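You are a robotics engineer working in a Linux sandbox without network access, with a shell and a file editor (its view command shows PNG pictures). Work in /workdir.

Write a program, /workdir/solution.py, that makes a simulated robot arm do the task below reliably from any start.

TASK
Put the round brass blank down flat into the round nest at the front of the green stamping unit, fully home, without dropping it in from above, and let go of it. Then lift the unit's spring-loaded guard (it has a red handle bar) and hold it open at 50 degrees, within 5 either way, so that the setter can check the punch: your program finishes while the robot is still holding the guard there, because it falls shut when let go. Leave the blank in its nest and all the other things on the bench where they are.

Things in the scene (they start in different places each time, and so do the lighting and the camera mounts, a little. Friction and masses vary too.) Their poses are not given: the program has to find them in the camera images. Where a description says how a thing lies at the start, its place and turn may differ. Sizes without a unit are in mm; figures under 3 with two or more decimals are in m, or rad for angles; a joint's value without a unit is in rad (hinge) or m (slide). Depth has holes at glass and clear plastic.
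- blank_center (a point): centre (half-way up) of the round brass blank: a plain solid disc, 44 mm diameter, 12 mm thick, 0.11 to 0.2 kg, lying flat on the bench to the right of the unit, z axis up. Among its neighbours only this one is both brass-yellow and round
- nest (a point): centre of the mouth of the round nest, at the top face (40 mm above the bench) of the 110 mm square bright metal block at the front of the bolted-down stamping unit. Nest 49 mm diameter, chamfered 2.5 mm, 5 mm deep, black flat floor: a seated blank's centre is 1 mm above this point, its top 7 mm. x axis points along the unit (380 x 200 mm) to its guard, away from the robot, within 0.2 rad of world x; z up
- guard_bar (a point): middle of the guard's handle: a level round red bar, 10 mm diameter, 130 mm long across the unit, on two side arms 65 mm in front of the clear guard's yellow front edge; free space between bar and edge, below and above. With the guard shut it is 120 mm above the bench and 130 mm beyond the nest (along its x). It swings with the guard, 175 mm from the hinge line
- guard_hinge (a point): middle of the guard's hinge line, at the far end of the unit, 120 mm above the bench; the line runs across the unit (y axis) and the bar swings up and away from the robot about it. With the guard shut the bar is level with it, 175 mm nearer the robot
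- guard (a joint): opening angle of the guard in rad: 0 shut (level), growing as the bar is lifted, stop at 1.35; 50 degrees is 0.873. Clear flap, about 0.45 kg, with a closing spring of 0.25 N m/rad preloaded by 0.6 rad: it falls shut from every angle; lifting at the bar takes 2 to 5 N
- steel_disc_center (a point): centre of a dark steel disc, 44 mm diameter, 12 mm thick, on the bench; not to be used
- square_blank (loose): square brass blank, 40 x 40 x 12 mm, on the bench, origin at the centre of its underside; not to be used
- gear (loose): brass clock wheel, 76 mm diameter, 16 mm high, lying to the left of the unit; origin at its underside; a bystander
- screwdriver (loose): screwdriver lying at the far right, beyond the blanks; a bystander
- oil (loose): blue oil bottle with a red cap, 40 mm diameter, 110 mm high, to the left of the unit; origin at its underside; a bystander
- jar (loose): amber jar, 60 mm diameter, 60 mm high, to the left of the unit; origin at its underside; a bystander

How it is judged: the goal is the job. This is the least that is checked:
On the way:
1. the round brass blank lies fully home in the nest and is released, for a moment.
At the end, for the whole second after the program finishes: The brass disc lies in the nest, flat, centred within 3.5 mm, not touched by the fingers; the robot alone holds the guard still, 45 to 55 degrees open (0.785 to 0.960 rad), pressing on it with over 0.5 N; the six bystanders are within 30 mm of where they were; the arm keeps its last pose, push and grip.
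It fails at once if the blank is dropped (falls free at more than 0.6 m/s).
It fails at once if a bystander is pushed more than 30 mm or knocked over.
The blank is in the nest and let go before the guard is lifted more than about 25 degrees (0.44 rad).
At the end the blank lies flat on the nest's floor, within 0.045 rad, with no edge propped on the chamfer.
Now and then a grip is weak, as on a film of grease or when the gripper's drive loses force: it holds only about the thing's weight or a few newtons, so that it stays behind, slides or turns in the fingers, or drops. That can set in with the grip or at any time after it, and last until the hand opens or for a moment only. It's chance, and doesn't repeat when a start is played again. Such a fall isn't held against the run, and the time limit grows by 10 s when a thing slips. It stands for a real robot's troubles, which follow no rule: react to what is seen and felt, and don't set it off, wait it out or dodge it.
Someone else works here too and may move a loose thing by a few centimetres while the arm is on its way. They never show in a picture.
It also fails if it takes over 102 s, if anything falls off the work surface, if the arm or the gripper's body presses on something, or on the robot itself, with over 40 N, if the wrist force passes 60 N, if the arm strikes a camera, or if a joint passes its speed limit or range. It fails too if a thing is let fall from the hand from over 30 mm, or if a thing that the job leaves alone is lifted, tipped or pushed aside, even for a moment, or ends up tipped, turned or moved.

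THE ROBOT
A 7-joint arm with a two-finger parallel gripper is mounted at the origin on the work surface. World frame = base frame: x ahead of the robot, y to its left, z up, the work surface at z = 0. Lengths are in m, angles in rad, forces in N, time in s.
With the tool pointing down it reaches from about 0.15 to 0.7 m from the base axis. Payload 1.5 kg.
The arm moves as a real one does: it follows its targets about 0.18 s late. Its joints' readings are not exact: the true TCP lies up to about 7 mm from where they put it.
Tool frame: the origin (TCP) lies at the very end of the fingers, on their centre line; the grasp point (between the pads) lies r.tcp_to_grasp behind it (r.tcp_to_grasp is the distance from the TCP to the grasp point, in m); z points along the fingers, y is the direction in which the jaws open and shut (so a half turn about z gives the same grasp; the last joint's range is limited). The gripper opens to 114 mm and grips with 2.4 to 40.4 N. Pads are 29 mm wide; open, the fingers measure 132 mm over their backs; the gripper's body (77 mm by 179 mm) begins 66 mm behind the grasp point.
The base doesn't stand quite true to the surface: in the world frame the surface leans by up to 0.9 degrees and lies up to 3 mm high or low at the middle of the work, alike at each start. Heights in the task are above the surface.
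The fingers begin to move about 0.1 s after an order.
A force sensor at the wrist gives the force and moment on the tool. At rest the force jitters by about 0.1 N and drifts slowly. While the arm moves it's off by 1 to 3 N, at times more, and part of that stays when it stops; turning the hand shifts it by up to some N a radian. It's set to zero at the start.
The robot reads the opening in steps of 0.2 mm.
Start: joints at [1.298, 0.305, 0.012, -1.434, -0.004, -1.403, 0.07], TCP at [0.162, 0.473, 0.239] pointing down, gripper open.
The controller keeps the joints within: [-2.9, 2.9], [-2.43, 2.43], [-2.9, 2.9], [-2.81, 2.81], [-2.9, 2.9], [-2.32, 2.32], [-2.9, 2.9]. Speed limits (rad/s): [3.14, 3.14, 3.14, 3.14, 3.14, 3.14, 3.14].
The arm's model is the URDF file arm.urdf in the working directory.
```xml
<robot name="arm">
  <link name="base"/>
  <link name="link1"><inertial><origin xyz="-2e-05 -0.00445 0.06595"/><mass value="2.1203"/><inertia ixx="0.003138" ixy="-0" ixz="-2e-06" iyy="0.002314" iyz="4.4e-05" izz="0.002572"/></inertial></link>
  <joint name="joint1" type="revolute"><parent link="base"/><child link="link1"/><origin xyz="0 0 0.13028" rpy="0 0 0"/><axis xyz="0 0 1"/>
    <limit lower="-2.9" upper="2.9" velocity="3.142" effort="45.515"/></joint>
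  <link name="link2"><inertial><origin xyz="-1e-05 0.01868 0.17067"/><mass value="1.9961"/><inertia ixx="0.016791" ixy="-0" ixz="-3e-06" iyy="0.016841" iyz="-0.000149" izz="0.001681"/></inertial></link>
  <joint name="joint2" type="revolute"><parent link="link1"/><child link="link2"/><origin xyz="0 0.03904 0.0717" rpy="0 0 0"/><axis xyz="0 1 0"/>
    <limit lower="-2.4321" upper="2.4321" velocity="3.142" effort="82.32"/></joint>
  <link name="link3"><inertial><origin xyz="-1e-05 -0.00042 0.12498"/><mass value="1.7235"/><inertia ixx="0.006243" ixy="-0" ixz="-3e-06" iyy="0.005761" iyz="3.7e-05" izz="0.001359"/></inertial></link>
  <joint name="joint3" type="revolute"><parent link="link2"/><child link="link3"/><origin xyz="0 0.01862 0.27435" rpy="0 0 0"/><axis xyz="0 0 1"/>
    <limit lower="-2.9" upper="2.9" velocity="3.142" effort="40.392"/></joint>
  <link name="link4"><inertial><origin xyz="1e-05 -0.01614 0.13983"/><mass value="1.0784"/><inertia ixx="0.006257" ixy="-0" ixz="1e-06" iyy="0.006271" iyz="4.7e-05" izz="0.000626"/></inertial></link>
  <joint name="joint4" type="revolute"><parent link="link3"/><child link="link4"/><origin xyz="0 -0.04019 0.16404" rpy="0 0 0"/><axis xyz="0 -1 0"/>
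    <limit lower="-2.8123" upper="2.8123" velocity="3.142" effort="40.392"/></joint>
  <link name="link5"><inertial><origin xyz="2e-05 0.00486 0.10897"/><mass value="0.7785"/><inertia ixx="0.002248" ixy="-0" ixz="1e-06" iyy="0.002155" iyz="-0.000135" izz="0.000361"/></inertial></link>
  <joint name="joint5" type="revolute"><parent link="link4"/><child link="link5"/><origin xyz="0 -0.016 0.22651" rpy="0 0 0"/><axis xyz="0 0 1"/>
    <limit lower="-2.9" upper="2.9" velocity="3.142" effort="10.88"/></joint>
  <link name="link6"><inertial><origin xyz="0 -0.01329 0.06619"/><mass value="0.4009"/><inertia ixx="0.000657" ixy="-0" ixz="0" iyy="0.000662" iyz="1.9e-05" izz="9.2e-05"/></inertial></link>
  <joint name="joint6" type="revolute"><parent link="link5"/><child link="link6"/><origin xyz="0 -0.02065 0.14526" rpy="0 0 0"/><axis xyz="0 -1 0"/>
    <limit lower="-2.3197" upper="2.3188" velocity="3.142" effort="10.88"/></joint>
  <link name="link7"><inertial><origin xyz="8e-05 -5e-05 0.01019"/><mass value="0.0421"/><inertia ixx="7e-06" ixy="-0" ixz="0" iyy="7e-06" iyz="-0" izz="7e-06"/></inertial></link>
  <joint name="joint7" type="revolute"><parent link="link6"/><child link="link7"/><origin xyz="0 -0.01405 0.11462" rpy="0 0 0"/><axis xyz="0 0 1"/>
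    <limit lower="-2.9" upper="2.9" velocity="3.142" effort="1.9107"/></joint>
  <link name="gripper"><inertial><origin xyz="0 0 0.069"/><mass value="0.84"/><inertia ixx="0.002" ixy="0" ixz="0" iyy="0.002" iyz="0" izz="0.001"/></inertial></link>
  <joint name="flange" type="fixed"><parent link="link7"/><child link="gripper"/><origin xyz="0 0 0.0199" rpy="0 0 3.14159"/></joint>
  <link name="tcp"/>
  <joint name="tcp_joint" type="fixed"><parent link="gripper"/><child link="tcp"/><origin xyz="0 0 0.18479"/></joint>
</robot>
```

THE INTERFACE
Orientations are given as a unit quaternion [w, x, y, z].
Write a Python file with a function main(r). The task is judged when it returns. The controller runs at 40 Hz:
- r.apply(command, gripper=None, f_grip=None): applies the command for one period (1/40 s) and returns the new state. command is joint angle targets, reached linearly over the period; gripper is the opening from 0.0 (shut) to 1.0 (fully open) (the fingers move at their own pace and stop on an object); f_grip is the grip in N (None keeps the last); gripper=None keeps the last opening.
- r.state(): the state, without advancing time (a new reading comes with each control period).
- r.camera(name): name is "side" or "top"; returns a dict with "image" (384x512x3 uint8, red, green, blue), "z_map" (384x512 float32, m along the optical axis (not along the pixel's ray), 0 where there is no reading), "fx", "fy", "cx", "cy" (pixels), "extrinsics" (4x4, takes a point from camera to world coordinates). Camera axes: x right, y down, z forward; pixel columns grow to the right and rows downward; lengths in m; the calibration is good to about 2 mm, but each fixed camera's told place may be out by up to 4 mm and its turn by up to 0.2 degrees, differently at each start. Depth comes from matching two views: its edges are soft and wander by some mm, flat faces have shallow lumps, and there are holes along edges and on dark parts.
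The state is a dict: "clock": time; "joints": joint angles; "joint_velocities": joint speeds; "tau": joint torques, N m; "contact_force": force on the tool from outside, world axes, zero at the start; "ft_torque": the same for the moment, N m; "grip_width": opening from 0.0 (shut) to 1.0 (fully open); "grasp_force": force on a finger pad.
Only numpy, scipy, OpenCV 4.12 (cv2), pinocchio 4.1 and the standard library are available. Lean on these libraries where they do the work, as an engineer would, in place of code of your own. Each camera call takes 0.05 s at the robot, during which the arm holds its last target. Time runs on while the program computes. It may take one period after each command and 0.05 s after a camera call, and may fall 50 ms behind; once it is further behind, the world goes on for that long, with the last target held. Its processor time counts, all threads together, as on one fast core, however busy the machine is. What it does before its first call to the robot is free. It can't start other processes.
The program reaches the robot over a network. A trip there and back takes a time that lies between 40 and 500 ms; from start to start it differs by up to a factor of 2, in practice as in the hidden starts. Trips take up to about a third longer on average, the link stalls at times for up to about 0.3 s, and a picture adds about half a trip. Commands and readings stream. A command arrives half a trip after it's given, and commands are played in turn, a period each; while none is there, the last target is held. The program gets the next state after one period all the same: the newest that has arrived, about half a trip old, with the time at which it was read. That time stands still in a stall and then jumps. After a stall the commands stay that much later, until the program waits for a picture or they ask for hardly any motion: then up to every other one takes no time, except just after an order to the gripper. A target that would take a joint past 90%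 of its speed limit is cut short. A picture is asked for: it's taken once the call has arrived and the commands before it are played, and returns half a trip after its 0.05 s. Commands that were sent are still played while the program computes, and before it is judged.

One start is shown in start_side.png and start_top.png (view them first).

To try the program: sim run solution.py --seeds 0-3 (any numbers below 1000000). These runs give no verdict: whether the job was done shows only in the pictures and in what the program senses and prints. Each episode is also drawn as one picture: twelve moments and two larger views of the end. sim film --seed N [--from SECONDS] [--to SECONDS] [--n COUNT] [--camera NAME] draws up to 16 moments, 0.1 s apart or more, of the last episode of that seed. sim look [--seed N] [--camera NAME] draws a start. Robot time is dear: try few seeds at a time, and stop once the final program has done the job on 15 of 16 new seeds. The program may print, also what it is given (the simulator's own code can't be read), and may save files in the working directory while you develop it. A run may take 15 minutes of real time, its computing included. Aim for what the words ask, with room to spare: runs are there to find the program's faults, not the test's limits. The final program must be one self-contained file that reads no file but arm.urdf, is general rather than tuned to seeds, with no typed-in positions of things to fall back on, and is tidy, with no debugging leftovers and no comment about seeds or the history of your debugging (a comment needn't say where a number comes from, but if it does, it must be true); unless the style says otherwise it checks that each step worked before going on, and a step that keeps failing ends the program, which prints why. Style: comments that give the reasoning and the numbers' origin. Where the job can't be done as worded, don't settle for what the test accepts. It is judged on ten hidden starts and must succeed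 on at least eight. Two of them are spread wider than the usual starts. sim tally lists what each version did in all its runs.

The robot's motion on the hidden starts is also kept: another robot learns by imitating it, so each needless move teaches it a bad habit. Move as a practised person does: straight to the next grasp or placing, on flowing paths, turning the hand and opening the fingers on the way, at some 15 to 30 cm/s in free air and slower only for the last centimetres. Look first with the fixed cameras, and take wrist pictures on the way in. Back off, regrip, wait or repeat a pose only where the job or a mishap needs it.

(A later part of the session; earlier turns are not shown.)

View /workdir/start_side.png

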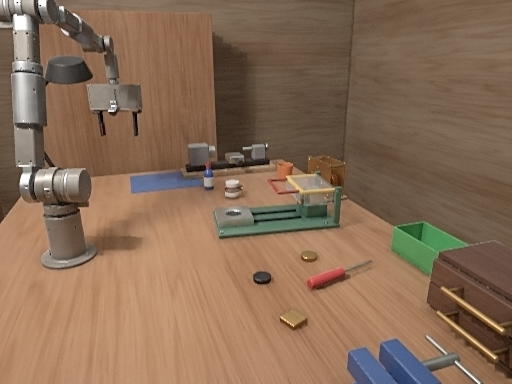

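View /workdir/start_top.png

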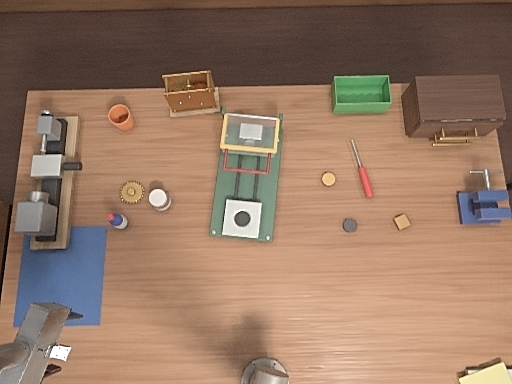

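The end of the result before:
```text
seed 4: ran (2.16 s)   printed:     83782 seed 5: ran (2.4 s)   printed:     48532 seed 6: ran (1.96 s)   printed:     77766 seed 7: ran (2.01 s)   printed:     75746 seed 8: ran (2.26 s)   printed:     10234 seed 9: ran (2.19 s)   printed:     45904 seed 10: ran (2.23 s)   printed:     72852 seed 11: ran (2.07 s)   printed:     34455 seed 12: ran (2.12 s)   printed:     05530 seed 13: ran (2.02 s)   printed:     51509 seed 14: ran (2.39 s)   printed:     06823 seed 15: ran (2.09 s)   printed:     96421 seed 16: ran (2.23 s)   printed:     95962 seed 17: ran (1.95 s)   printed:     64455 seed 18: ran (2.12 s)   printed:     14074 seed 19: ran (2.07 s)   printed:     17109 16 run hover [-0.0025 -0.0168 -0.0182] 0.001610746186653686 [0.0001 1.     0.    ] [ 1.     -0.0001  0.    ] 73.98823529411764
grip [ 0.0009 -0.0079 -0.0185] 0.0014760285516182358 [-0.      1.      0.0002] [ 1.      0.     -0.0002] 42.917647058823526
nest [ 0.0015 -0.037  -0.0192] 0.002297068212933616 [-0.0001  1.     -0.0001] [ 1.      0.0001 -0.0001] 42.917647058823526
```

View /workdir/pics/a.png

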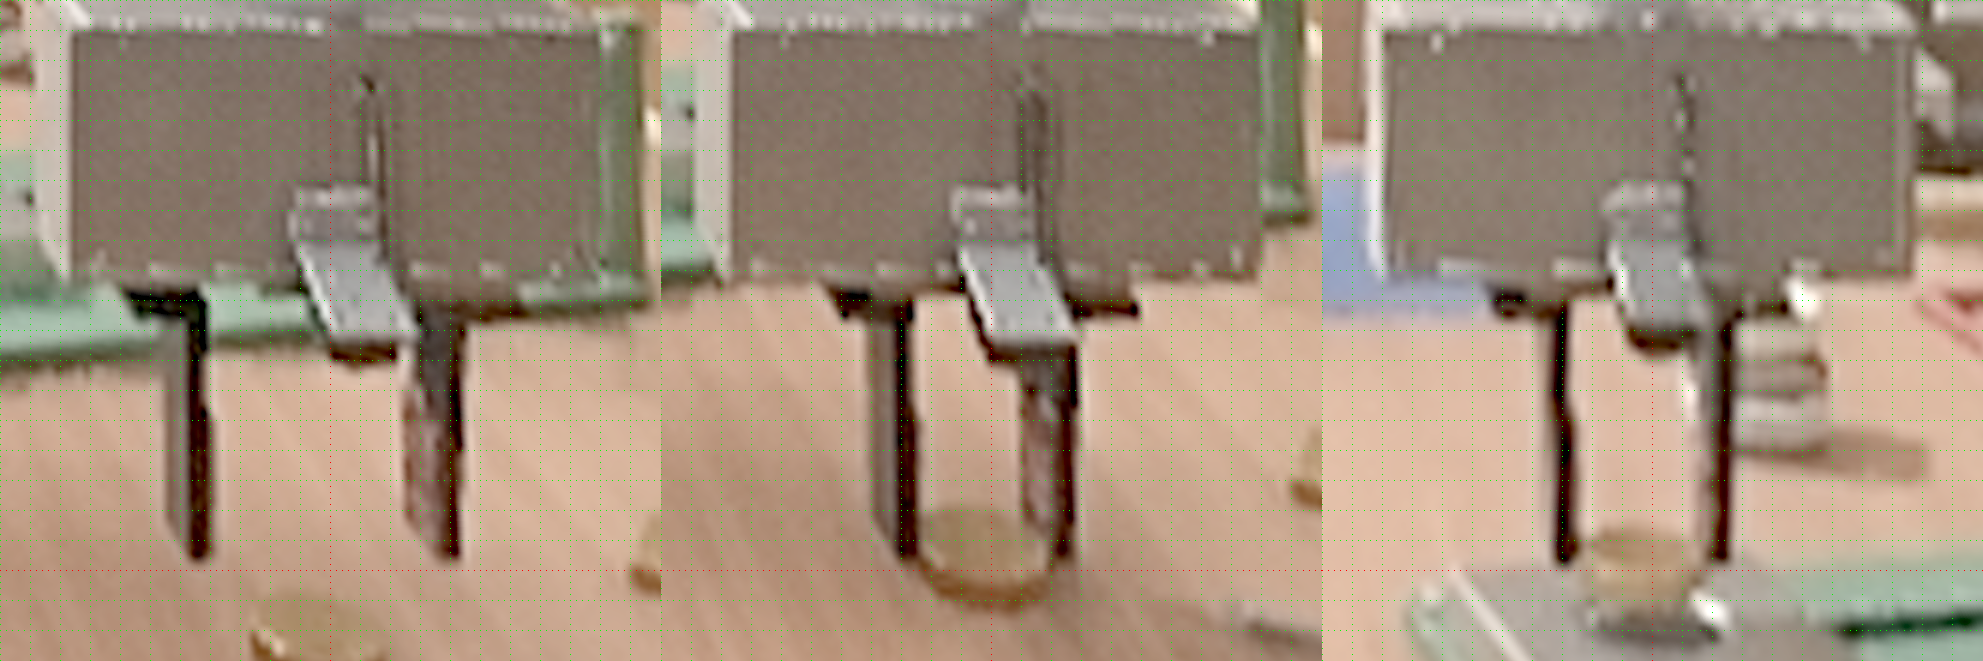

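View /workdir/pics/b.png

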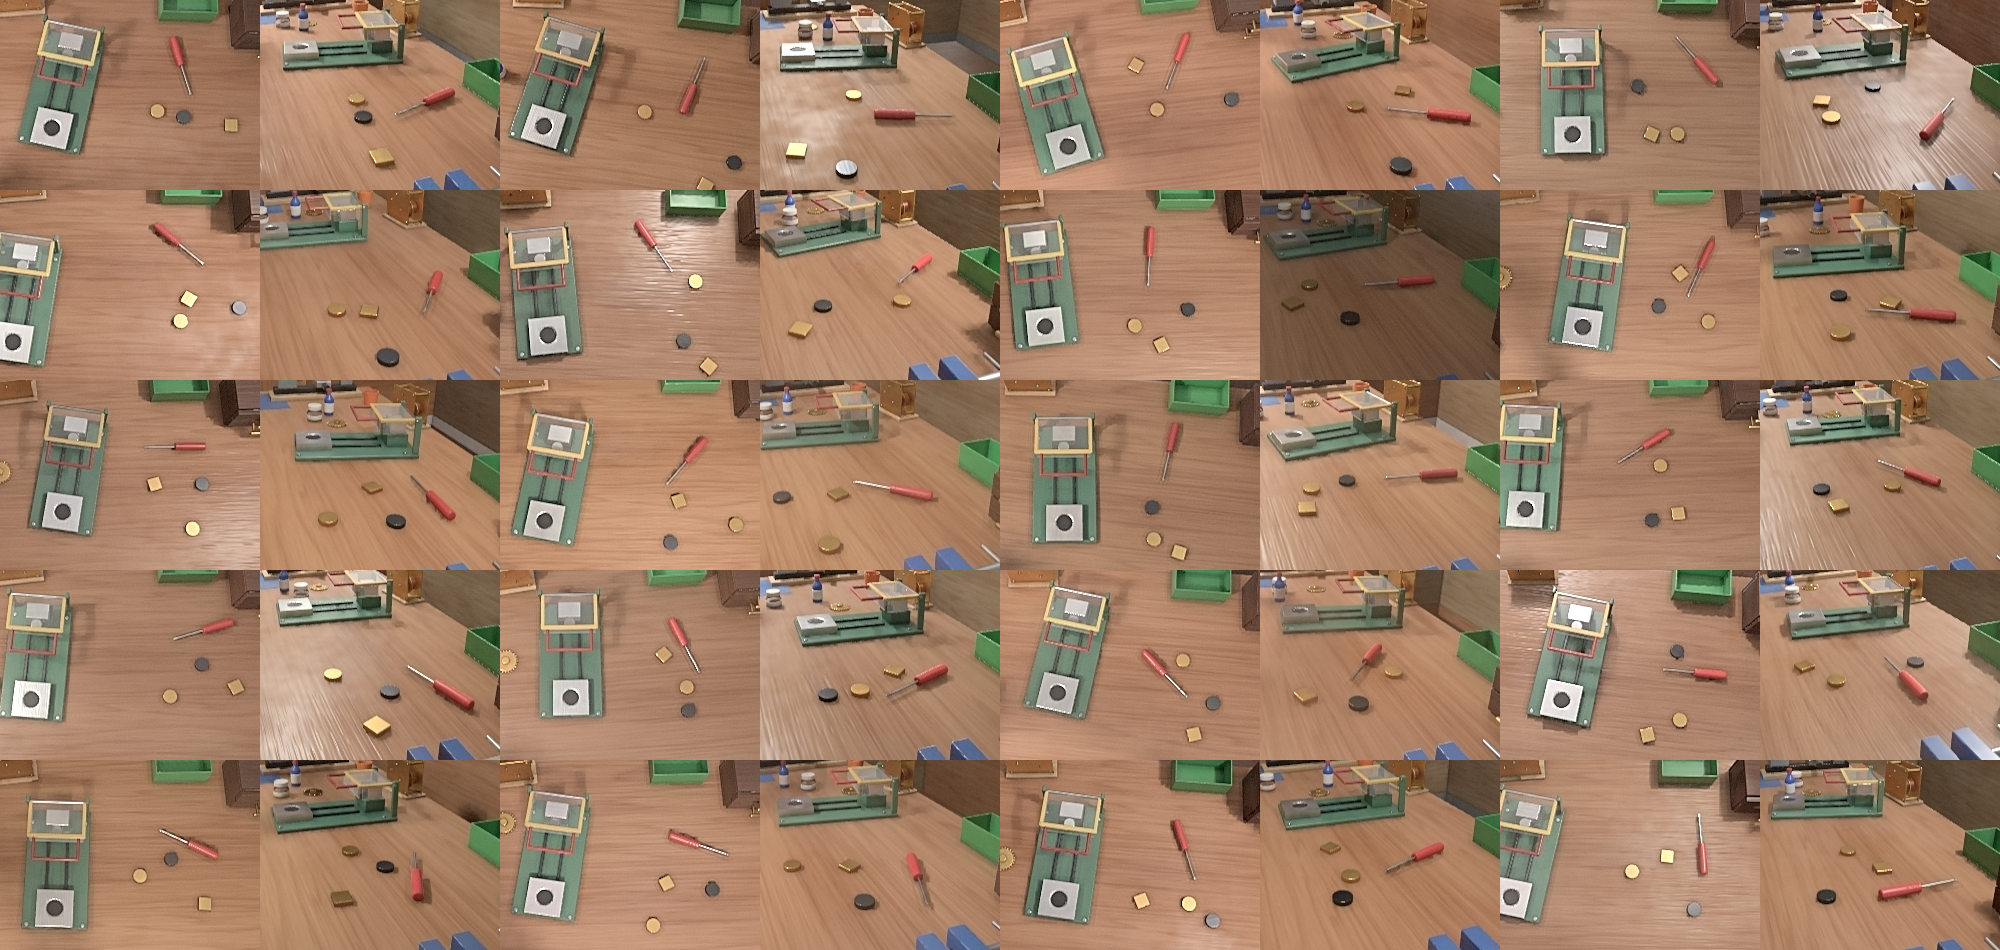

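```bash
cd /workdir; cat > dev/vis.py <<'E'
import numpy as np, cv2
from scipy import ndimage as ndi
from scipy.spatial.transform import Rotation
def rot_z(a): return Rotation.from_rotvec([0,0,a]).as_matrix()
def levelling(plane):
    sx,sy,h=plane;T=np.eye(4);T[:3,:3]=Rotation.from_rotvec([-sy,sx,0]).as_matrix()
    T[:3,3]=np.array([.4,0,0])-T[:3,:3]@[.4,0,h];return T
class View:
    def __init__(s,shot,plane=None):
        z=shot['z_map'];s.f=np.array([shot['fx'],shot['fy']]);s.c=np.array([shot['cx'],shot['cy']])
        v,u=np.indices(z.shape,dtype='f4');pts=np.dstack([(u-s.c[0])/s.f[0]*z,(v-s.c[1])/s.f[1]*z,z]).astype('f4');s.valid=z>0;s.z=z
        T=shot['extrinsics']
        if plane is None:
            Q=pts[::2,::2][s.valid[::2,::2]]@T[:3,:3].T+T[:3,3]
            Q=Q[(abs(Q[:,0]-.43)<.27)&(Q[:,1]>-.5)&(Q[:,1]<.3)&(abs(Q[:,2])<.025)]
            A=np.c_[Q[:,0]-.4,Q[:,1],np.ones(len(Q))];plane=np.array([0,0,np.median(Q[:,2])])
            for t in(.008,.005,.004,.004):
                k=abs(Q[:,2]-A@plane)<t;plane=np.linalg.lstsq(A[k],Q[k,2],rcond=None)[0]
        s.plane=plane;T=levelling(plane)@T;s.R,s.eye=T[:3,:3],T[:3,3]
        s.pts=cv2.transform(pts,T[:3]);s.image=shot['image']
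        s.smooth=cv2.GaussianBlur(s.image.astype('f4'),(0,0),.6)
    def project(s,p):
        c=(p-s.eye)@s.R;return (c[...,:2]/c[...,2:]*s.f+s.c).astype('f4')
    def sample(s,uv):
        a=uv.reshape(-1,uv.shape[-2],2);return cv2.remap(s.smooth,a,None,cv2.INTER_CUBIC).reshape(*uv.shape[:-1],3)
def line(a,b,n=8): return np.linspace(a,b,n)
def edge_score(view,edges):
    uv=view.project(edges);t=np.gradient(uv,axis=-2);n=t[...,::-1]*np.array([1,-1],'f4');n*=.6/np.linalg.norm(n,axis=-1,keepdims=True)
    step=np.linalg.norm((view.sample(uv+n)-view.sample(uv-n)).mean(-2),axis=-1)
    return np.sqrt(step+4).mean(-1)-2
def fit(view,edges,axes,reach,steps=(.002,.0005)):
    axes=np.array(axes,float);best=np.zeros(3)
    for st in steps:
        g=np.arange(-round(reach/st),round(reach/st)+1)*st
        sh=best+np.stack(np.meshgrid(*[g]*len(axes)),-1).reshape(-1,len(axes))@axes
        sc=edge_score(view,edges+sh[:,None,None]);best=sh[sc.argmax()];reach=st
    return best,sc.max()
def rect(x0,x1,y0,y1,z,m=.1):
    c=np.array([[x0,y0,z],[x1,y0,z],[x1,y1,z],[x0,y1,z]]);return [line(a+(b-a)*m,b-(b-a)*m) for a,b in zip(c,np.roll(c,-1,0))]
def arcs(r,z,a0=0,a1=2*np.pi,n=8):
    e=np.linspace(a0,a1,n+1);a=np.linspace(e[:-1],e[1:],8,axis=1);return list(np.stack([r*np.cos(a),r*np.sin(a),0*a+z],-1))
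E
cat > dev/u.py <<'E'
import sys,glob,pickle;sys.path.insert(0,'dev');from vis import *
np.set_printoptions(precision=1,suppress=True,linewidth=160)
XY=[[1,0,0],[0,1,0]]
E=np.array(rect(-.055,.055,-.055,.055,.04)+arcs(.0245,.036)+[line([.13,-.055,.12],[.13,.055,.12])+[d,0,0] for d in(-.005,.005)])
acc={};H=[]
for f in sorted(glob.glob('data/g*.pkl')):
    d=pickle.load(open(f,'rb'));v=View(d['top'][0]);P=v.pts;h=cv2.medianBlur(np.where(v.valid,P[...,2],0),3)
    L,n=ndi.label(ndi.binary_opening((h>.03)&(h<.05),iterations=2));k=np.argmax([((L==i)&(abs(P[...,1])<.25)&(P[...,0]<.55)).sum() for i in range(1,n+1)])+1
    c=P[(L==k)&v.valid].mean(0);hb=c[2];c[2]=0
    res=[]
    for yaw in np.arange(-.3,.3,.02):
        res.append((edge_score(v,E@rot_z(yaw).T+c),yaw))
    y0=max(res)[1];res=[]
    for yaw in y0+np.arange(-.03,.031,.005):
        sh,sc=fit(v,E@rot_z(yaw).T+c,XY,.004,(.001,.00025));res.append((sc,yaw,sh))
    sc,yaw,sh=max(res,key=lambda a:a[0]);c=c+sh;R=rot_z(yaw)
    s=View(d['side'][0]);sh2,sc2=fit(s,E[:12]@R.T+c,XY,.016)
    print(f,c*1e3,round(yaw,3),round(sc,1),sh*1e3,round(hb*1e3,1),sh2*1e3,round(sc2,1),v.plane*1e3,s.plane*1e3)
    X,Y=np.meshgrid(np.arange(-.1,.34,.0005),np.arange(.12,-.12,-.0005))
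    for nm,z in(('a',.016),('b',.12)):
        acc.setdefault(nm,[]).append(v.sample(v.project(np.dstack([X,Y,0*X+z])@R.T+c)))
    Q=(P[v.valid]-c)@R;H.append([np.median(Q[(abs(Q[:,0]-x)<a)&(abs(abs(Q[:,1])-y)<b),2]) for x,a,y,b in((.03,.08,.08,.012),(.205,.004,0,.07),(.13,.002,0,.05),(0,.01,0,.01))])
    Z=.14-(.12-Y);acc.setdefault('c',[]).append(s.sample(s.project(np.dstack([X,0*X-.1,Z])@R.T+c+sh2)))
    acc.setdefault('d',[]).append(s.sample(s.project(np.dstack([X,Y,0*X+.016])@R.T+c+sh2)))
print(np.mean(H,0)*1e3,np.std(H,0)*1e3)
o=[]
for k in 'abcd':
    im=np.clip(np.mean(acc[k],0),0,255).astype('u1')[...,::-1].copy()
    for j in range(0,880,40): im[::5,j]=(255,0,0) if j!=200 else(0,0,255)
    for j in range(0,480,40): im[j,::5]=(255,0,0) if j!=240 else(0,0,255)
    o.append(im)
cv2.imwrite('pics/a.png',np.vstack([np.hstack(o[:2]),np.hstack(o[2:])]))
E
python3 dev/u.py
```

View /workdir/pics/a.png

```text
data/g0_894.pkl [459.7  89.8   0. ] -0.2 10.3 [-1.2 -0.5  0. ] 38.8 [-1.5 -0.5  0. ] 7.2 [ 4.7 -0.8 -0.2] [ 4.1  2.1 -3.3]
data/g1_896.pkl [448.5 131.    0. ] -0.155 9.9 [-0.2  0.   0. ] 38.2 [3.5 1.  0. ] 8.0 [6.9 1.  0.7] [10.2  1.8  0.8]
data/g2_895.pkl [418.9  43.7   0. ] 0.175 9.3 [0.5 0.  0. ] 39.2 [-1.5 -6.   0. ] 4.4 [ 7.2  3.5 -8.8] [ 5.4  1.3 -2.4]
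data/g3_898.pkl [421.3  23.    0. ] 0.05 9.4 [-1.8 -0.2  0. ] 38.6 [3.5 5.5 0. ] 7.2 [ 5.2 -2.6  0.2] [ 6.8 -1.3 -4.3]
data/g_05530.pkl [376.3 218.1   0. ] -0.125 10.2 [-1.8 -0.8  0. ] 37.8 [-2.5 -4.5  0. ] 5.3 [ 8.2  2.4 -2.1] [ 8.8  1.2 -0.5]
data/g_06823.pkl [423.2 117.2   0. ] 0.145 9.6 [0.5 0.  0. ] 38.4 [-1. -3.  0.] 4.6 [ 6.8 -0.2 -0.2] [ 8.4  1.7 -2.7]
data/g_10234.pkl [435.9 117.5   0. ] 0.115 10.0 [-1.8 -0.8  0. ] 38.6 [ 1. -3.  0.] 3.9 [ 6.4 -0.8 -1.8] [ 6.  -0.1 -2.8]
data/g_14074.pkl [425.8  -3.4   0. ] -0.17 9.4 [-1.  -0.5  0. ] 38.6 [-2.  0.  0.] 4.2 [ 6.1  0.1 -7. ] [7.6 2.7 1. ]
data/g_17109.pkl [470.8  55.7   0. ] -0.18 9.2 [-0.2  0.   0. ] 39.4 [-3. -3.  0.] 5.8 [ 6.8  1.  -7.2] [10.2  2.2  0.3]
data/g_34455.pkl [400.3 133.9   0. ] -0.175 9.7 [-1.5 -0.8  0. ] 38.8 [2.  3.5 0. ] 4.7 [ 4.7  0.5 -2.7] [7.8 1.9 0.9]
data/g_45904.pkl [428.2  54.    0. ] 0.12 9.5 [-0.8 -0.8  0. ] 39.0 [-9.   1.5  0. ] 6.4 [ 7.4 -0.8  0.9] [ 4.8  4.  -3. ]
data/g_48532.pkl [460.4 167.8   0. ] -0.09 9.5 [-1.2  1.   0. ] 38.7 [-3.5  3.   0. ] 6.4 [ 7.9  0.5 -4.8] [8.3 3.2 0.9]
data/g_51509.pkl [452.9 170.6   0. ] -0.095 9.7 [-1.  -0.5  0. ] 38.4 [-3.5 -6.5  0. ] 7.9 [ 9.7  2.2 -2.5] [ 2.9  0.8 -1.1]
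data/g_64455.pkl [464.7  40.6   0. ] -0.055 9.6 [-1.8  0.2  0. ] 38.6 [5.  0.5 0. ] 7.2 [ 4.6  1.5 -0.3] [ 7.1  1.1 -0.7]
data/g_72852.pkl [476.8  97.5   0. ] -0.13 9.1 [-1.2 -1.   0. ] 39.0 [1.5 3.  0. ] 3.7 [ 4.2  3.2 -3.5] [7.5 2.2 0.2]
data/g_75746.pkl [456.7  71.8   0. ] -0.1 10.6 [ 0.2 -0.8  0. ] 39.0 [-2.  2.  0.] 5.5 [ 8.9 -0.7 -2.2] [ 7.1  1.2 -0.7]
data/g_77766.pkl [420.3  74.3   0. ] -0.05 8.7 [-1.5  0.5  0. ] 38.3 [-2.  5.  0.] 4.8 [ 9.2 -1.6 -2.4] [ 9.4  0.3 -0.5]
data/g_83782.pkl [457.  106.4   0. ] -0.17 9.9 [-1.5  0.   0. ] 38.7 [-1.5 -4.   0. ] 4.1 [ 6.7  1.6 -5.4] [ 6.2  2.  -3.1]
data/g_95962.pkl [434.8  79.2   0. ] -0.06 9.2 [-0.2  0.   0. ] 38.3 [4.  0.5 0. ] 4.3 [ 6.4 -2.5 -0.7] [ 9.   1.5 -1.9]
data/g_96421.pkl [445.  215.4   0. ] -0.18 9.2 [-1.2  0.2  0. ] 38.7 [ 0. -7.  0.] 4.1 [ 5.3  0.5 -2.3] [ 6.   0.7 -1. ]
[15.  31.7 52.  35.4] [ 0.3 23.4 39.4  1. ]
```

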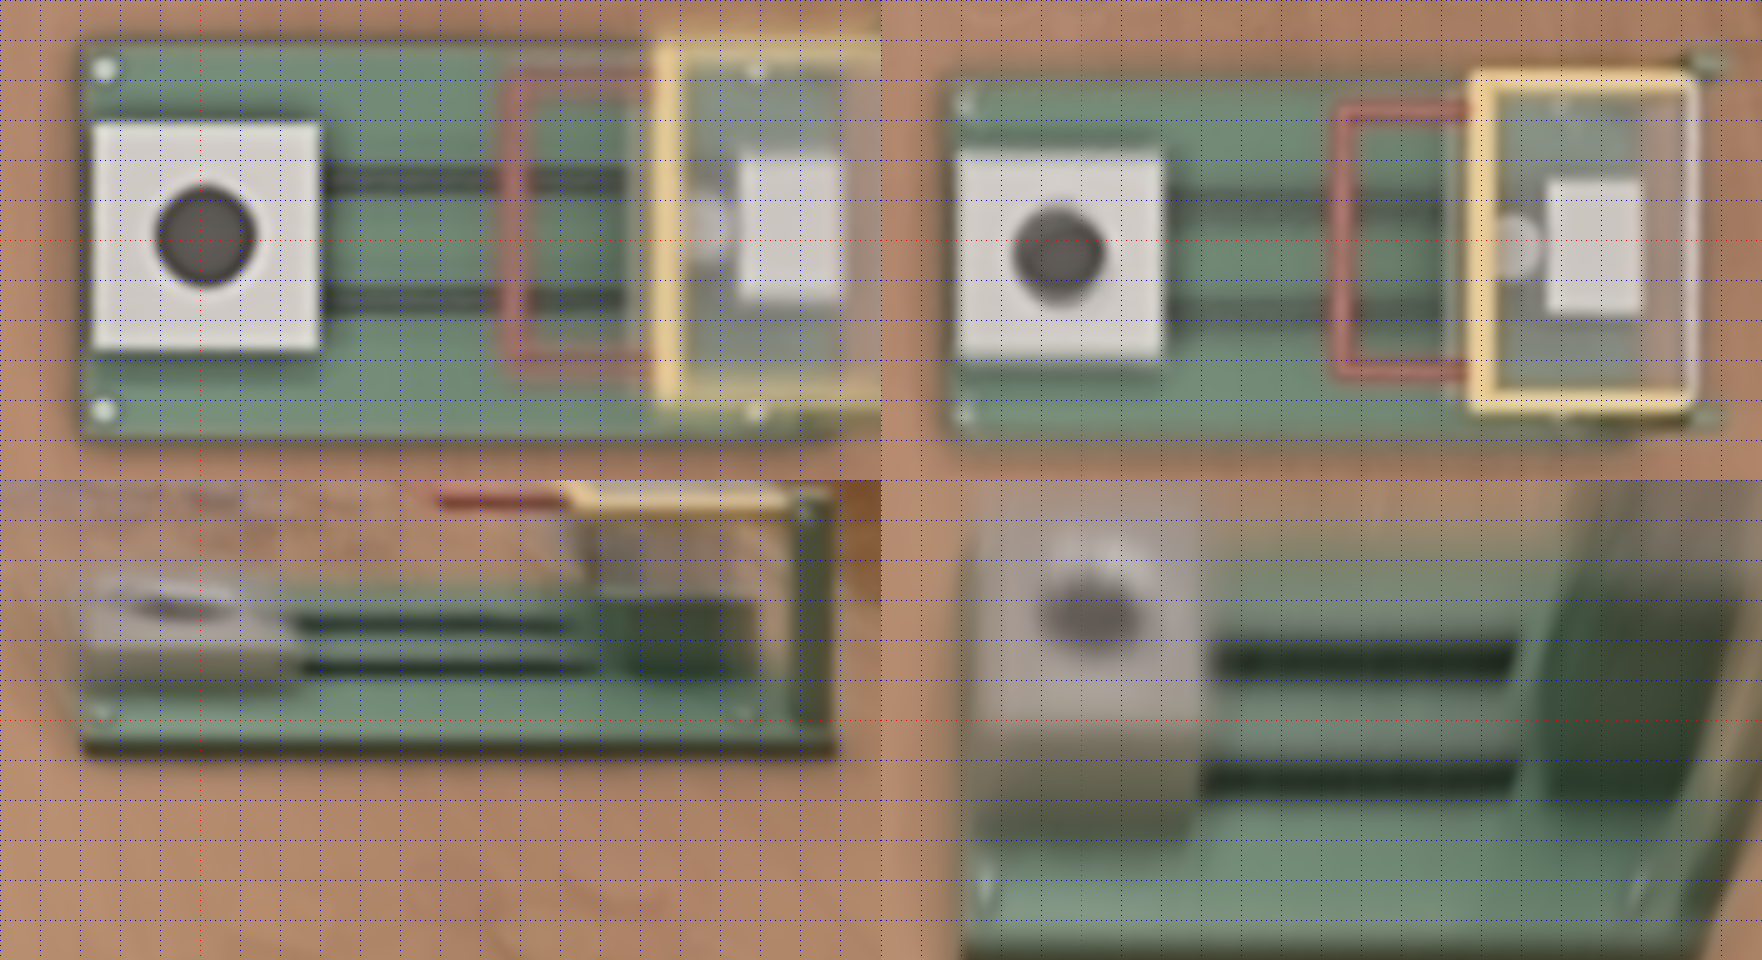

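```bash
cd /workdir; cat > solution.py <<'E'
"""Seat the round brass blank in the stamping unit's nest, then hold the guard open at 50 degrees.

The nest leaves 2.5 mm of room round the blank, while cameras and joint readings are each out by
several mm. So the hand is measured in the same side camera as the blank and the nest, where the
camera's errors cancel, and the wrist force decides when the blank is home.

Positions are in metres in the bench frame: the world frame levelled so that the bench is z = 0.
"""
import os
from collections import namedtuple

import cv2
import numpy as np
import pinocchio as pin
from scipy import ndimage
from scipy.spatial import cKDTree
from scipy.spatial.transform import Rotation, Slerp

# Sizes given in the task.
PERIOD = 1 / 40
JAW_TRAVEL = 0.114
BLANK_RADIUS, BLANK_HEIGHT = 0.022, 0.012
SQUARE_HALF = 0.020
BLOCK_HALF, BLOCK_TOP = 0.055, 0.040
NEST_RADIUS, NEST_FLOOR = 0.0245, 0.035
BAR_RADIUS, BAR_HALF = 0.005, 0.065
HINGE = np.array([0.305, 0.0, 0.120])       # in the unit's frame: origin on the bench below the nest
GUARD_ARM, GUARD_GOAL = 0.175, np.radians(50)
FINGER_THICK, PAD_HALF = 0.009, 0.0145      # (132 - 114) / 2 thick, 29 wide
BODY_CLEAR = np.array([0.055, 0.090])       # half outline of the gripper's body, its bracket included
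BODY_START = 0.0775                         # behind the fingertips: 66 + 11.5

# Sizes measured in the camera images.
PLATE = np.array([[-0.060, -0.100, 0.0], [0.320, 0.100, 0.015]])        # unit's base, unit frame
HOUSING = np.array([[-0.021, -0.088, -0.181], [0.021, 0.088, -0.098]])  # gripper's housing, tool frame

# The nest swallows the blank's lower 5 mm. Fingertips 6.5 mm above its underside therefore stay
# 1.5 mm clear of the block and still have 5.5 mm of its side to hold.
GRIP_HEIGHT = 0.0065
BLANK_OPENING = 0.060       # 8 mm each side: ample once the hand is measured, slim between neighbours
BLANK_GRIP = 30.0           # N; firm, so that the blank keeps level on so short a bite
LOOK_HEIGHT = 0.050         # fingertips this far over the blank's underside don't hide it from the side
CARRY_HEIGHT = 0.078        # the gripper's body passes over the guard, the blank over the block
BAR_OPENING = 0.044         # leaves the far finger some 30 mm short of the guard's front edge
BAR_GRIP = 20.0             # N; four times the largest lifting force
BAR_TILT = np.radians(22)   # puts the near pad under the bar, yet keeps the wrist away from straight
SPEED, ACCELERATION = 0.28, 0.8
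TRIES = 4

X, Y, Z = np.eye(3)
Pose = namedtuple("Pose", "pos rot")


class Mishap(Exception):
    """A step went wrong in a way that another try may mend."""


class GiveUp(Exception):
    """The job cannot go on."""


# ---------------------------------------------------------------- geometry

def turn(vector):
    return Rotation.from_rotvec(vector).as_matrix()


def unit_vector(v):
    return v / np.linalg.norm(v, axis=-1, keepdims=True)


def to_bench(pose, points):
    return np.asarray(points) @ pose.rot.T + pose.pos


def to_local(pose, points):
    return (np.asarray(points) - pose.pos) @ pose.rot


def yaw_of(direction):
    return np.arctan2(direction[1], direction[0])


def hand_rotation(yaw, up=Z):
    """Fingers pointing against `up`, jaws opening along the heading `yaw`."""
    jaw = turn(yaw * Z)[:, 0]
    jaw = unit_vector(jaw - (jaw @ up) * up)
    return np.column_stack([np.cross(up, jaw), jaw, -up])


def levelling(plane):
    """World-to-bench transform for a bench at z = plane . (x, y, 1)."""
    rot = turn([-plane[1], plane[0], 0.0])
    return Pose(-plane[2] * rot[:, 2], rot)


def bar_position(unit, angle):
    return to_bench(unit, HINGE + GUARD_ARM * np.array([-np.cos(angle), 0.0, np.sin(angle)]))


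# ---------------------------------------------------------------- outlines
# An outline is an array (edges, 8, 3): eight points along each edge that a camera should see.

def edge(a, b):
    """The middle of a straight edge; near its ends the neighbouring edges blur it."""
    a, b = np.asarray(a), np.asarray(b)
    return a + np.linspace(0.12, 0.88, 8)[:, None] * (b - a)


def arcs(radius, z, start=0.0, stop=2 * np.pi, count=8):
    ends = np.linspace(start, stop, count + 1)
    a = np.linspace(ends[:-1], ends[1:], 8, axis=1)
    return np.stack([radius * np.cos(a), radius * np.sin(a), np.full_like(a, z)], axis=-1)


def box_outline(box, eye):
    """Those edges of a box (low corner, high corner) that bound a face turned to the eye."""
    facing = np.array([eye < box[0], eye > box[1]])
    edges = []
    for along in range(3):
        i, j = (along + 1) % 3, (along + 2) % 3
        for si, sj in np.ndindex(2, 2):
            if facing[si, i] or facing[sj, j]:
                ends = np.array(box, float)
                ends[:, i], ends[:, j] = box[si][i], box[sj][j]
                edges.append(edge(*ends))
    return np.array(edges)


def disc_outline(view, pose):
    """The blank's upper rim and the near part of its lower rim; `pose` is at its underside."""
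    near = yaw_of(to_local(pose, view.eye))
    rims = [arcs(BLANK_RADIUS, BLANK_HEIGHT), arcs(BLANK_RADIUS, 0.0, near - 1.2, near + 1.2, 3)]
    return to_bench(pose, np.concatenate(rims))


def square_outline(view, pose):
    box = [[-SQUARE_HALF, -SQUARE_HALF, 0.0], [SQUARE_HALF, SQUARE_HALF, BLANK_HEIGHT]]
    edges = box_outline(box, to_local(pose, view.eye))
    return to_bench(pose, edges[np.ptp(edges[..., 2], axis=1) == 0])


def block_outline():
    corners = BLOCK_HALF * np.array([[-1, -1, 0], [1, -1, 0], [1, 1, 0], [-1, 1, 0]]) + BLOCK_TOP * Z
    sides = [edge(a, b) for a, b in zip(corners, np.roll(corners, 1, axis=0))]
    return np.concatenate([sides, arcs(NEST_RADIUS, NEST_FLOOR + 0.001)])


def handle_outline(angle):
    """Upper and lower edge of the bar and of both its side arms, in the unit's frame."""
    front, back = -GUARD_ARM, -GUARD_ARM + 0.065
    edges = []
    for s in (-BAR_RADIUS, BAR_RADIUS):
        edges.append(edge([front + s, -BAR_HALF, 0], [front + s, BAR_HALF, 0]))
        edges += [edge([front, y, s], [back, y, s]) for y in (-BAR_HALF, BAR_HALF)]
    return to_bench(Pose(HINGE, turn(angle * Y)), edges)


# ---------------------------------------------------------------- seeing

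class View:
    """One picture with its depth, in the bench frame as this camera sees the bench."""

    def __init__(self, shot, plane=None):
        self.image, self.depth = shot["image"], shot["z_map"]
        self.focal = np.array([shot["fx"], shot["fy"]])
        self.centre = np.array([shot["cx"], shot["cy"]])
        self.valid = self.depth > 0
        v, u = np.indices(self.depth.shape, dtype=np.float32)
        rays = np.dstack([(u - shot["cx"]) / shot["fx"], (v - shot["cy"]) / shot["fy"], np.ones_like(u)])
        points = (rays * self.depth[..., None]).astype(np.float32)
        camera = Pose(shot["extrinsics"][:3, 3], shot["extrinsics"][:3, :3])
        if plane is None:
            plane = self.fit_bench(to_bench(camera, points[::2, ::2][self.valid[::2, ::2]]))
        self.plane, level = plane, levelling(plane)
        self.eye, self.rot = to_bench(level, camera.pos), level.rot @ camera.rot
        self.points = cv2.transform(points, np.column_stack([self.rot, self.eye]))
        self.smooth = cv2.GaussianBlur(self.image.astype(np.float32), (0, 0), 0.6)

    @staticmethod
    def fit_bench(points):
        """Plane through the bench in front of the robot, shedding whatever lies on it."""
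        x, y, z = points.T
        points = points[(x > 0.15) & (x < 0.7) & (y > -0.5) & (y < 0.3) & (abs(z) < 0.025)]
        if len(points) < 1000:
            raise GiveUp("a camera does not see the bench")
        basis, z = np.column_stack([points[:, :2], np.ones(len(points))]), points[:, 2]
        plane = np.array([0.0, 0.0, np.median(z)])
        for band in (0.008, 0.005, 0.004, 0.004):   # down to twice the depth noise
            on = abs(z - basis @ plane) < band
            plane = np.linalg.lstsq(basis[on], z[on], rcond=None)[0]
        return plane

    def project(self, points):
        local = (points - self.eye) @ self.rot
        return (local[..., :2] / local[..., 2:] * self.focal + self.centre).astype(np.float32)

    def colour(self, pixels):
        grid = pixels.reshape(-1, pixels.shape[-2], 2)
        found = cv2.remap(self.smooth, grid, None, cv2.INTER_CUBIC, borderMode=cv2.BORDER_REPLICATE)
        return found.reshape(*pixels.shape[:-1], 3)

    def depth_error(self, points):
        """How much farther than `points` the surface seen at their pixels is, where there is depth."""
        seen = cv2.remap(self.depth, self.project(points)[None], None, cv2.INTER_NEAREST)[0]
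        return (seen - (points - self.eye) @ self.rot[:, 2])[seen > 0]

    def contrast(self, outline):
        """Mean colour step across an outline's edges. Either sign counts, since lighting decides
        which side is brighter, and the root keeps one gleaming edge from outvoting the rest."""
        pixels = self.project(outline)
        across = 0.6 * unit_vector(np.gradient(pixels, axis=-2))[..., ::-1] * np.float32([1, -1])
        step = (self.colour(pixels + across) - self.colour(pixels - across)).mean(axis=-2)
        return (np.sqrt(np.linalg.norm(step, axis=-1) + 4) - 2).mean(axis=-1)

    def align(self, outline, reach, axes=(X, Y), steps=(0.002, 0.0004)):
        """Shift along two axes that lays an outline best on the picture, and its contrast there."""
        best = np.zeros(3)
        for step in steps:
            n = round(reach / step)
            shifts = best + step * np.mgrid[-n:n + 1, -n:n + 1].reshape(2, -1).T @ np.array(axes)
            scores = self.contrast(outline + shifts[:, None, None])
            best, reach = shifts[scores.argmax()], step
        return best, scores.max()


def is_brass(colour):
    """Yellow to orange-brown: not steel, green paint or red plastic. Wood passes too, so height
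    above the bench has to rule that out."""
    red, green, blue = np.moveaxis(np.asarray(colour, np.float32), -1, 0)
    return (blue < 0.85 * green) & (green > 0.62 * red) & (green < 1.05 * red)


def find_unit(top):
    """The unit's frame from above: a 110 mm square 40 mm high, with the handle bar beyond it."""
    height = cv2.medianBlur(np.where(top.valid, top.points[..., 2], 0), 3)
    labels, count = ndimage.label(ndimage.binary_opening(abs(height - BLOCK_TOP) < 0.010, iterations=2))
    areas = ndimage.sum_labels(top.depth ** 2 / top.focal.prod(), labels, np.arange(1, count + 1))
    model = np.concatenate([block_outline(), handle_outline(0.0)[::3]])
    found = []
    for label in 1 + np.flatnonzero(abs(areas / (2 * BLOCK_HALF) ** 2 - 0.9) < 0.35):
        centre = top.points[(labels == label) & top.valid].mean(axis=0) * [1, 1, 0]
        yaw = 0.0
        for span, step in ((0.4, 0.02), (0.03, 0.004)):     # twice the stated range of turns
            yaws = yaw + np.arange(-span, span + step / 2, step)
            outlines = np.array([to_bench(Pose(centre, turn(a * Z)), model) for a in yaws])
            best = top.contrast(outlines).argmax()
            shift, score = top.align(outlines[best], 0.004)
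            centre, yaw = centre + shift, yaws[best]
        found.append((score, Pose(centre, turn(yaw * Z))))
    score, unit = max(found, key=lambda f: f[0], default=(0.0, None))
    if score < 4.0:     # the real block scores about 9
        raise GiveUp("the stamping unit is not to be seen")
    return unit


def unit_from_side(side, unit):
    """The same frame as the side camera places it. The block can look as dull as its surroundings
    from there, so the edges of the base plate beside it are fitted as well."""
    (x0, y0, _), (_, y1, top) = PLATE
    plate = [edge([x0, y0, top], [x0, y1, top])]
    plate += [edge([x, y0, z], [x + 0.06, y0, z]) for x in (x0, 0.0) for z in (0.0, top)]
    block = [edge([x, -BLOCK_HALF, top], [x, -BLOCK_HALF, BLOCK_TOP]) for x in (-BLOCK_HALF, BLOCK_HALF)]
    shift, _ = side.align(to_bench(unit, np.concatenate([block_outline(), plate, block])), 0.018)
    return Pose(unit.pos + shift, unit.rot)


def brass_patches(view, unit):
    """Points of each low, blank-sized brass surface on the unit or to the right of it."""
    x, y, z = np.moveaxis(view.points, -1, 0)
    mask = view.valid & (z > 0.006) & (z < 0.065) & (x > 0.15) & (x < 0.78) & (y > -0.65) & is_brass(view.image)
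    points = view.points[cv2.morphologyEx(mask.astype(np.uint8), cv2.MORPH_OPEN, np.ones((3, 3))) > 0]
    points = points[to_local(unit, points)[:, 1] < PLATE[1, 1]]
    while len(points) > 30:
        crowd = cKDTree(points).query_ball_point(points, BLANK_RADIUS, return_length=True)
        if crowd.max() < 30:
            return
        centre = points[crowd.argmax()]
        for _ in range(3):
            distance = np.linalg.norm(points - centre, axis=1)
            centre = points[distance < 1.3 * BLANK_RADIUS].mean(axis=0)
        yield points[distance < 1.3 * BLANK_RADIUS]
        points = points[distance > 1.6 * BLANK_RADIUS]


def resting_pose(patch):
    """Pose of the underside of a blank whose top face is `patch`. After a fall it may lie on the
    unit or lean on something; depth lumps alone can feign a lean of a few degrees."""
    centre = patch.mean(axis=0)
    core = patch[np.linalg.norm(patch - centre, axis=1) < 0.75 * BLANK_RADIUS]
    centre[2] = np.median(core[:, 2])
    if centre[2] < BLANK_HEIGHT + 0.003:
        return Pose(centre * [1, 1, 0], np.eye(3))
    slope = np.linalg.lstsq((core - centre)[:, :2], (core - centre)[:, 2], rcond=None)[0]
    rot = np.eye(3)
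    if np.linalg.norm(slope) > 0.12:
        rot = Rotation.align_vectors([np.append(-slope, 1.0)], [Z])[0].as_matrix()
    return Pose(centre - BLANK_HEIGHT * rot[:, 2], rot)


def find_blank(view, unit, bench_only=False):
    """The brass patch that a disc fits clearly better than a square in any turn, or None."""
    found = []
    for patch in brass_patches(view, unit):
        pose = resting_pose(patch)
        if bench_only and pose.pos[2] != 0:
            continue
        shift, as_disc = view.align(disc_outline(view, pose), 0.008)
        pose = Pose(pose.pos + shift, pose.rot)
        squares = (square_outline(view, Pose(pose.pos, pose.rot @ turn(a * Z)))
                   for a in np.radians(np.arange(0, 90, 7.5)))
        as_square = max(view.align(square, 0.003, steps=(0.001,))[1] for square in squares)
        found.append((as_disc / as_square, as_disc, pose))
    DEBUG.append(found)
    roundness, _, pose = max(found, key=lambda f: f[0], default=(0.0, 0, None))
    return pose if roundness > 1.0 else None


DEBUG = []


def hand_error(side, hand, opening):
    """Where the side camera sees the hand, less where the joint readings put it. Depth on the
    housing gives the part along the line of sight; edges in the picture give the parts across it."""
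    eye = to_local(hand, side.eye)
    outline = [box_outline(HOUSING, eye)]
    for sign in (-1, 1):
        inner, outer = sign * opening / 2, sign * (opening / 2 + FINGER_THICK)
        finger = [[-PAD_HALF, min(inner, outer), -0.050], [PAD_HALF, max(inner, outer), 0.0]]
        edges = box_outline(finger, eye)
        outline.append(edges[edges[..., 2].max(axis=1) > -0.049])   # the finger goes on upwards
    outline = to_bench(hand, np.concatenate(outline))

    # The face turned most squarely to the camera, without its soft rim and the bracket at mid-width.
    inset = HOUSING + [[0.010], [-0.010]]
    face = np.stack(np.meshgrid(*np.linspace(*inset, 20).T), axis=-1).reshape(-1, 3)
    axis = 0 if abs(eye[0]) > 0.6 * abs(eye[1]) else 1
    face[:, axis] = HOUSING[int(eye[axis] > 0), axis]
    face = to_bench(hand, np.unique(face[abs(face[:, 1]) > 0.030], axis=0))

    sight = unit_vector(hand.pos + 0.07 * Z - side.eye)
    across = unit_vector(np.cross(sight, Z))
    error = np.zeros(3)
    for reach in (0.014, 0.002):    # camera and joint errors together, then what is left
        error += side.align(outline + error, reach, (across, np.cross(across, sight)))[0]
        gaps = side.depth_error(face + error)
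        gaps = gaps[abs(gaps) < 0.025]
        if len(gaps) < len(face) / 2:
            raise Mishap("the hand is not where the side camera should see it")
        error += sight * np.median(gaps) / (sight @ side.rot[:, 2])
    return error
E
cat > dev/t1.py <<'E'
import sys,glob,pickle,time;sys.path.insert(0,'.');from solution import *
np.set_printoptions(precision=1,suppress=True,linewidth=200)
for f in sorted(glob.glob('data/g*.pkl')):
    d=pickle.load(open(f,'rb'));t0=time.process_time();t=View(d['top'][0]);s=View(d['side'][0]);t1=time.process_time();u=find_unit(t);us=unit_from_side(s,u);t2=time.process_time()
    b=find_blank(t,u);t3=time.process_time();a=DEBUG[-1];b2=find_blank(s,us,True);c=DEBUG[-1];t4=time.process_time()
    print(f[5:12],(us.pos-u.pos)[:2]*1e3,b.pos*1e3,None if b2 is None else((b2.pos-b.pos)-(us.pos-u.pos))[:2]*1e3,[(round(float(x[0]),2),round(float(x[1]),1)) for x in sorted(a,key=lambda x:-x[0])],[(round(float(x[0]),2),round(float(x[1]),1)) for x in sorted(c,key=lambda x:-x[0])],np.diff([t0,t1,t2,t3,t4])*1e3)
E
python3 dev/t1.py
```

```text
g0_894. [-1.6 -2.4] [ 526.8 -240.9    0. ] [-1.4 -0.7] [(1.14, 7.0), (0.96, 2.7), (0.8, 2.4), (0.75, 2.8), (0.71, 4.4)] [(1.11, 4.6), (0.78, 4.1)] [30.1 33.3 80.  38.3]
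g1_896. [ 2.8 -1.6] [ 540.4 -170.8    0. ] [-2.6 -0.7] [(1.18, 6.2), (1.05, 2.5), (0.95, 2.4), (0.91, 3.5), (0.75, 4.9)] [(1.08, 8.4), (0.81, 6.2)] [24.4 25.  71.9 31.9]
g2_895. [-0.4 -9.2] [ 509.4 -247.1    0. ] None [(1.11, 6.5), (1.02, 3.6), (1.01, 2.6), (0.94, 2.5), (0.93, 2.4), (0.86, 5.4)] [(0.97, 4.0), (0.96, 4.6)] [17.2 29.  94.  50.9]
g3_898. [2.8 5.2] [ 430.8 -306.9    0. ] [-1.4 -0.9] [(1.17, 5.9), (1.01, 2.0), (0.92, 3.1), (0.92, 3.3), (0.75, 5.1)] [(1.16, 8.1), (0.93, 6.4)] [14.2 28.9 77.8 41. ]
g_05530 [-2.4 -6.8] [ 449.  -294.7    0. ] [-1.   3.1] [(1.21, 9.6), (0.99, 2.8), (0.98, 6.1), (0.84, 6.7), (0.83, 2.3), (0.83, 5.4), (0.81, 8.2)] [(1.01, 3.9), (0.82, 3.4)] [ 18.5  32.8 113.4  28.5]
g_06823 [-1.6 -0.8] [ 707.4 -605.2   32. ] [-92.6 261.9] [(1.22, 5.4), (1.17, 9.0), (0.8, 5.9), (0.69, 2.0)] [(1.14, 5.2), (0.84, 4.3)] [17.7 31.1 53.1 43.3]
g_10234 [ 0.8 -3.2] [ 439.8 -164.6    0. ] [-1.4 -0.2] [(1.17, 6.4), (1.0, 4.0), (0.94, 2.2), (0.88, 6.4), (0.84, 5.0), (0.82, 2.7)] [(1.04, 3.2), (1.0, 3.9), (0.83, 2.6)] [19.4 27.7 83.6 56.4]
g_14074 [-2.4 -0.8] [ 438.5 -397.4    0. ] [-0.4 -0.4] [(1.22, 5.5), (0.94, 2.8), (0.83, 5.7), (0.82, 3.5), (0.82, 2.6)] [(1.13, 3.8), (0.97, 4.4)] [18.  31.3 67.8 43.9]
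g_17109 [-2.8 -2.4] [ 412.  -350.4    0. ] [-0.9 -1.3] [(1.19, 9.1), (1.0, 4.5), (0.94, 2.4), (0.83, 6.9)] [(1.08, 3.9), (0.82, 3.6)] [13.  22.3 47.  40.6]
g_34455 [3.2 2. ] [ 387.5 -461.2    0. ] [ 1.4 -3.7] [(1.16, 5.6), (0.98, 3.3), (0.95, 2.8), (0.93, 3.0), (0.89, 3.1), (0.81, 4.9)] [(1.06, 3.8), (0.8, 3.4)] [ 18.7  33.9 103.5  71.5]
g_45904 [-8.  -0.4] [ 410.  -224.9    0. ] [ 1.6 -2.8] [(1.21, 6.4), (0.98, 3.8), (0.91, 3.0), (0.9, 2.6), (0.83, 2.6), (0.82, 5.8), (0.81, 2.4)] [(1.05, 4.2), (0.89, 4.5)] [ 18.7  32.  120.   74.9]
g_48532 [-4.   1.2] [ 594.3 -269.     0. ] None [(1.14, 6.1), (1.03, 3.0), (0.91, 2.5), (0.85, 3.9), (0.82, 5.8)] [(1.0, 4.0), (0.89, 5.0)] [21.8 35.9 85.9 54.2]
g_51509 [-4.4 -8. ] [ 707.2 -591.2   29.9] [-248.7  328.2] [(1.17, 4.1), (1.16, 6.3), (0.91, 2.4), (0.88, 3.5), (0.83, 5.6), (0.57, 3.1)] [(1.15, 7.9), (0.88, 6.5)] [ 19.   32.9 103.2  53.7]
g_64455 [ 4.4 -1.2] [ 477.4 -330.5    0. ] [ 0.1 -2.9] [(1.19, 6.1), (1.0, 2.3), (0.95, 3.8), (0.86, 4.1), (0.83, 5.7), (0.78, 2.7)] [(1.16, 5.6), (0.91, 4.3)] [19.2 32.1 95.4 53.7]
g_72852 [1.2 1.6] [ 707.9 -633.8   27. ] [-87.  339.8] [(1.16, 2.6), (1.16, 5.8), (0.93, 2.6), (0.87, 5.8), (0.77, 2.7)] [(1.14, 3.7), (1.07, 4.9), (0.97, 3.0), (0.94, 2.7), (0.89, 3.1)] [ 19.1  30.6  80.3 160.1]
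g_75746 [-3.2  1.2] [ 762.7 -466.7   29.7] [-326.2  168.4] [(1.31, 4.3), (1.17, 7.1), (0.98, 4.8), (0.77, 5.9)] [(1.05, 4.1), (0.94, 3.8)] [19.6 32.3 69.4 62.7]
g_77766 [-1.2  4. ] [ 521.4 -191.     0. ] [-1.6 -3.3] [(1.14, 6.6), (1.12, 3.3), (0.98, 1.6), (0.95, 2.5), (0.88, 2.3), (0.87, 2.0), (0.79, 4.8), (0.71, 2.0)] [(1.05, 4.5), (0.97, 4.2)] [ 18.9  32.  117.1  59.9]
g_83782 [-0.8 -5.2] [ 363.5 -227.5    0. ] [1.3 0.3] [(1.14, 6.8), (0.95, 2.6), (0.92, 3.0), (0.89, 6.2), (0.76, 2.1)] [(1.06, 4.3), (0.9, 4.0)] [16.9 25.6 84.5 54.3]
g_95962 [3.6 2.8] [ 458.5 -319.2    0. ] [-0.4 -3.6] [(1.16, 9.4), (0.98, 4.7), (0.91, 6.3), (0.84, 2.9), (0.82, 7.1)] [(1.08, 4.1), (0.87, 3.5)] [18.8 28.5 63.6 43.7]
g_96421 [ 0. -8.] [ 539.7 -160.7    0. ] [-2.3  2. ] [(1.22, 9.5), (1.18, 4.5), (1.02, 2.4), (1.0, 7.4), (0.83, 7.5)] [(1.01, 3.8), (0.87, 4.2)] [21.3 27.1 70.6 35.2]
```

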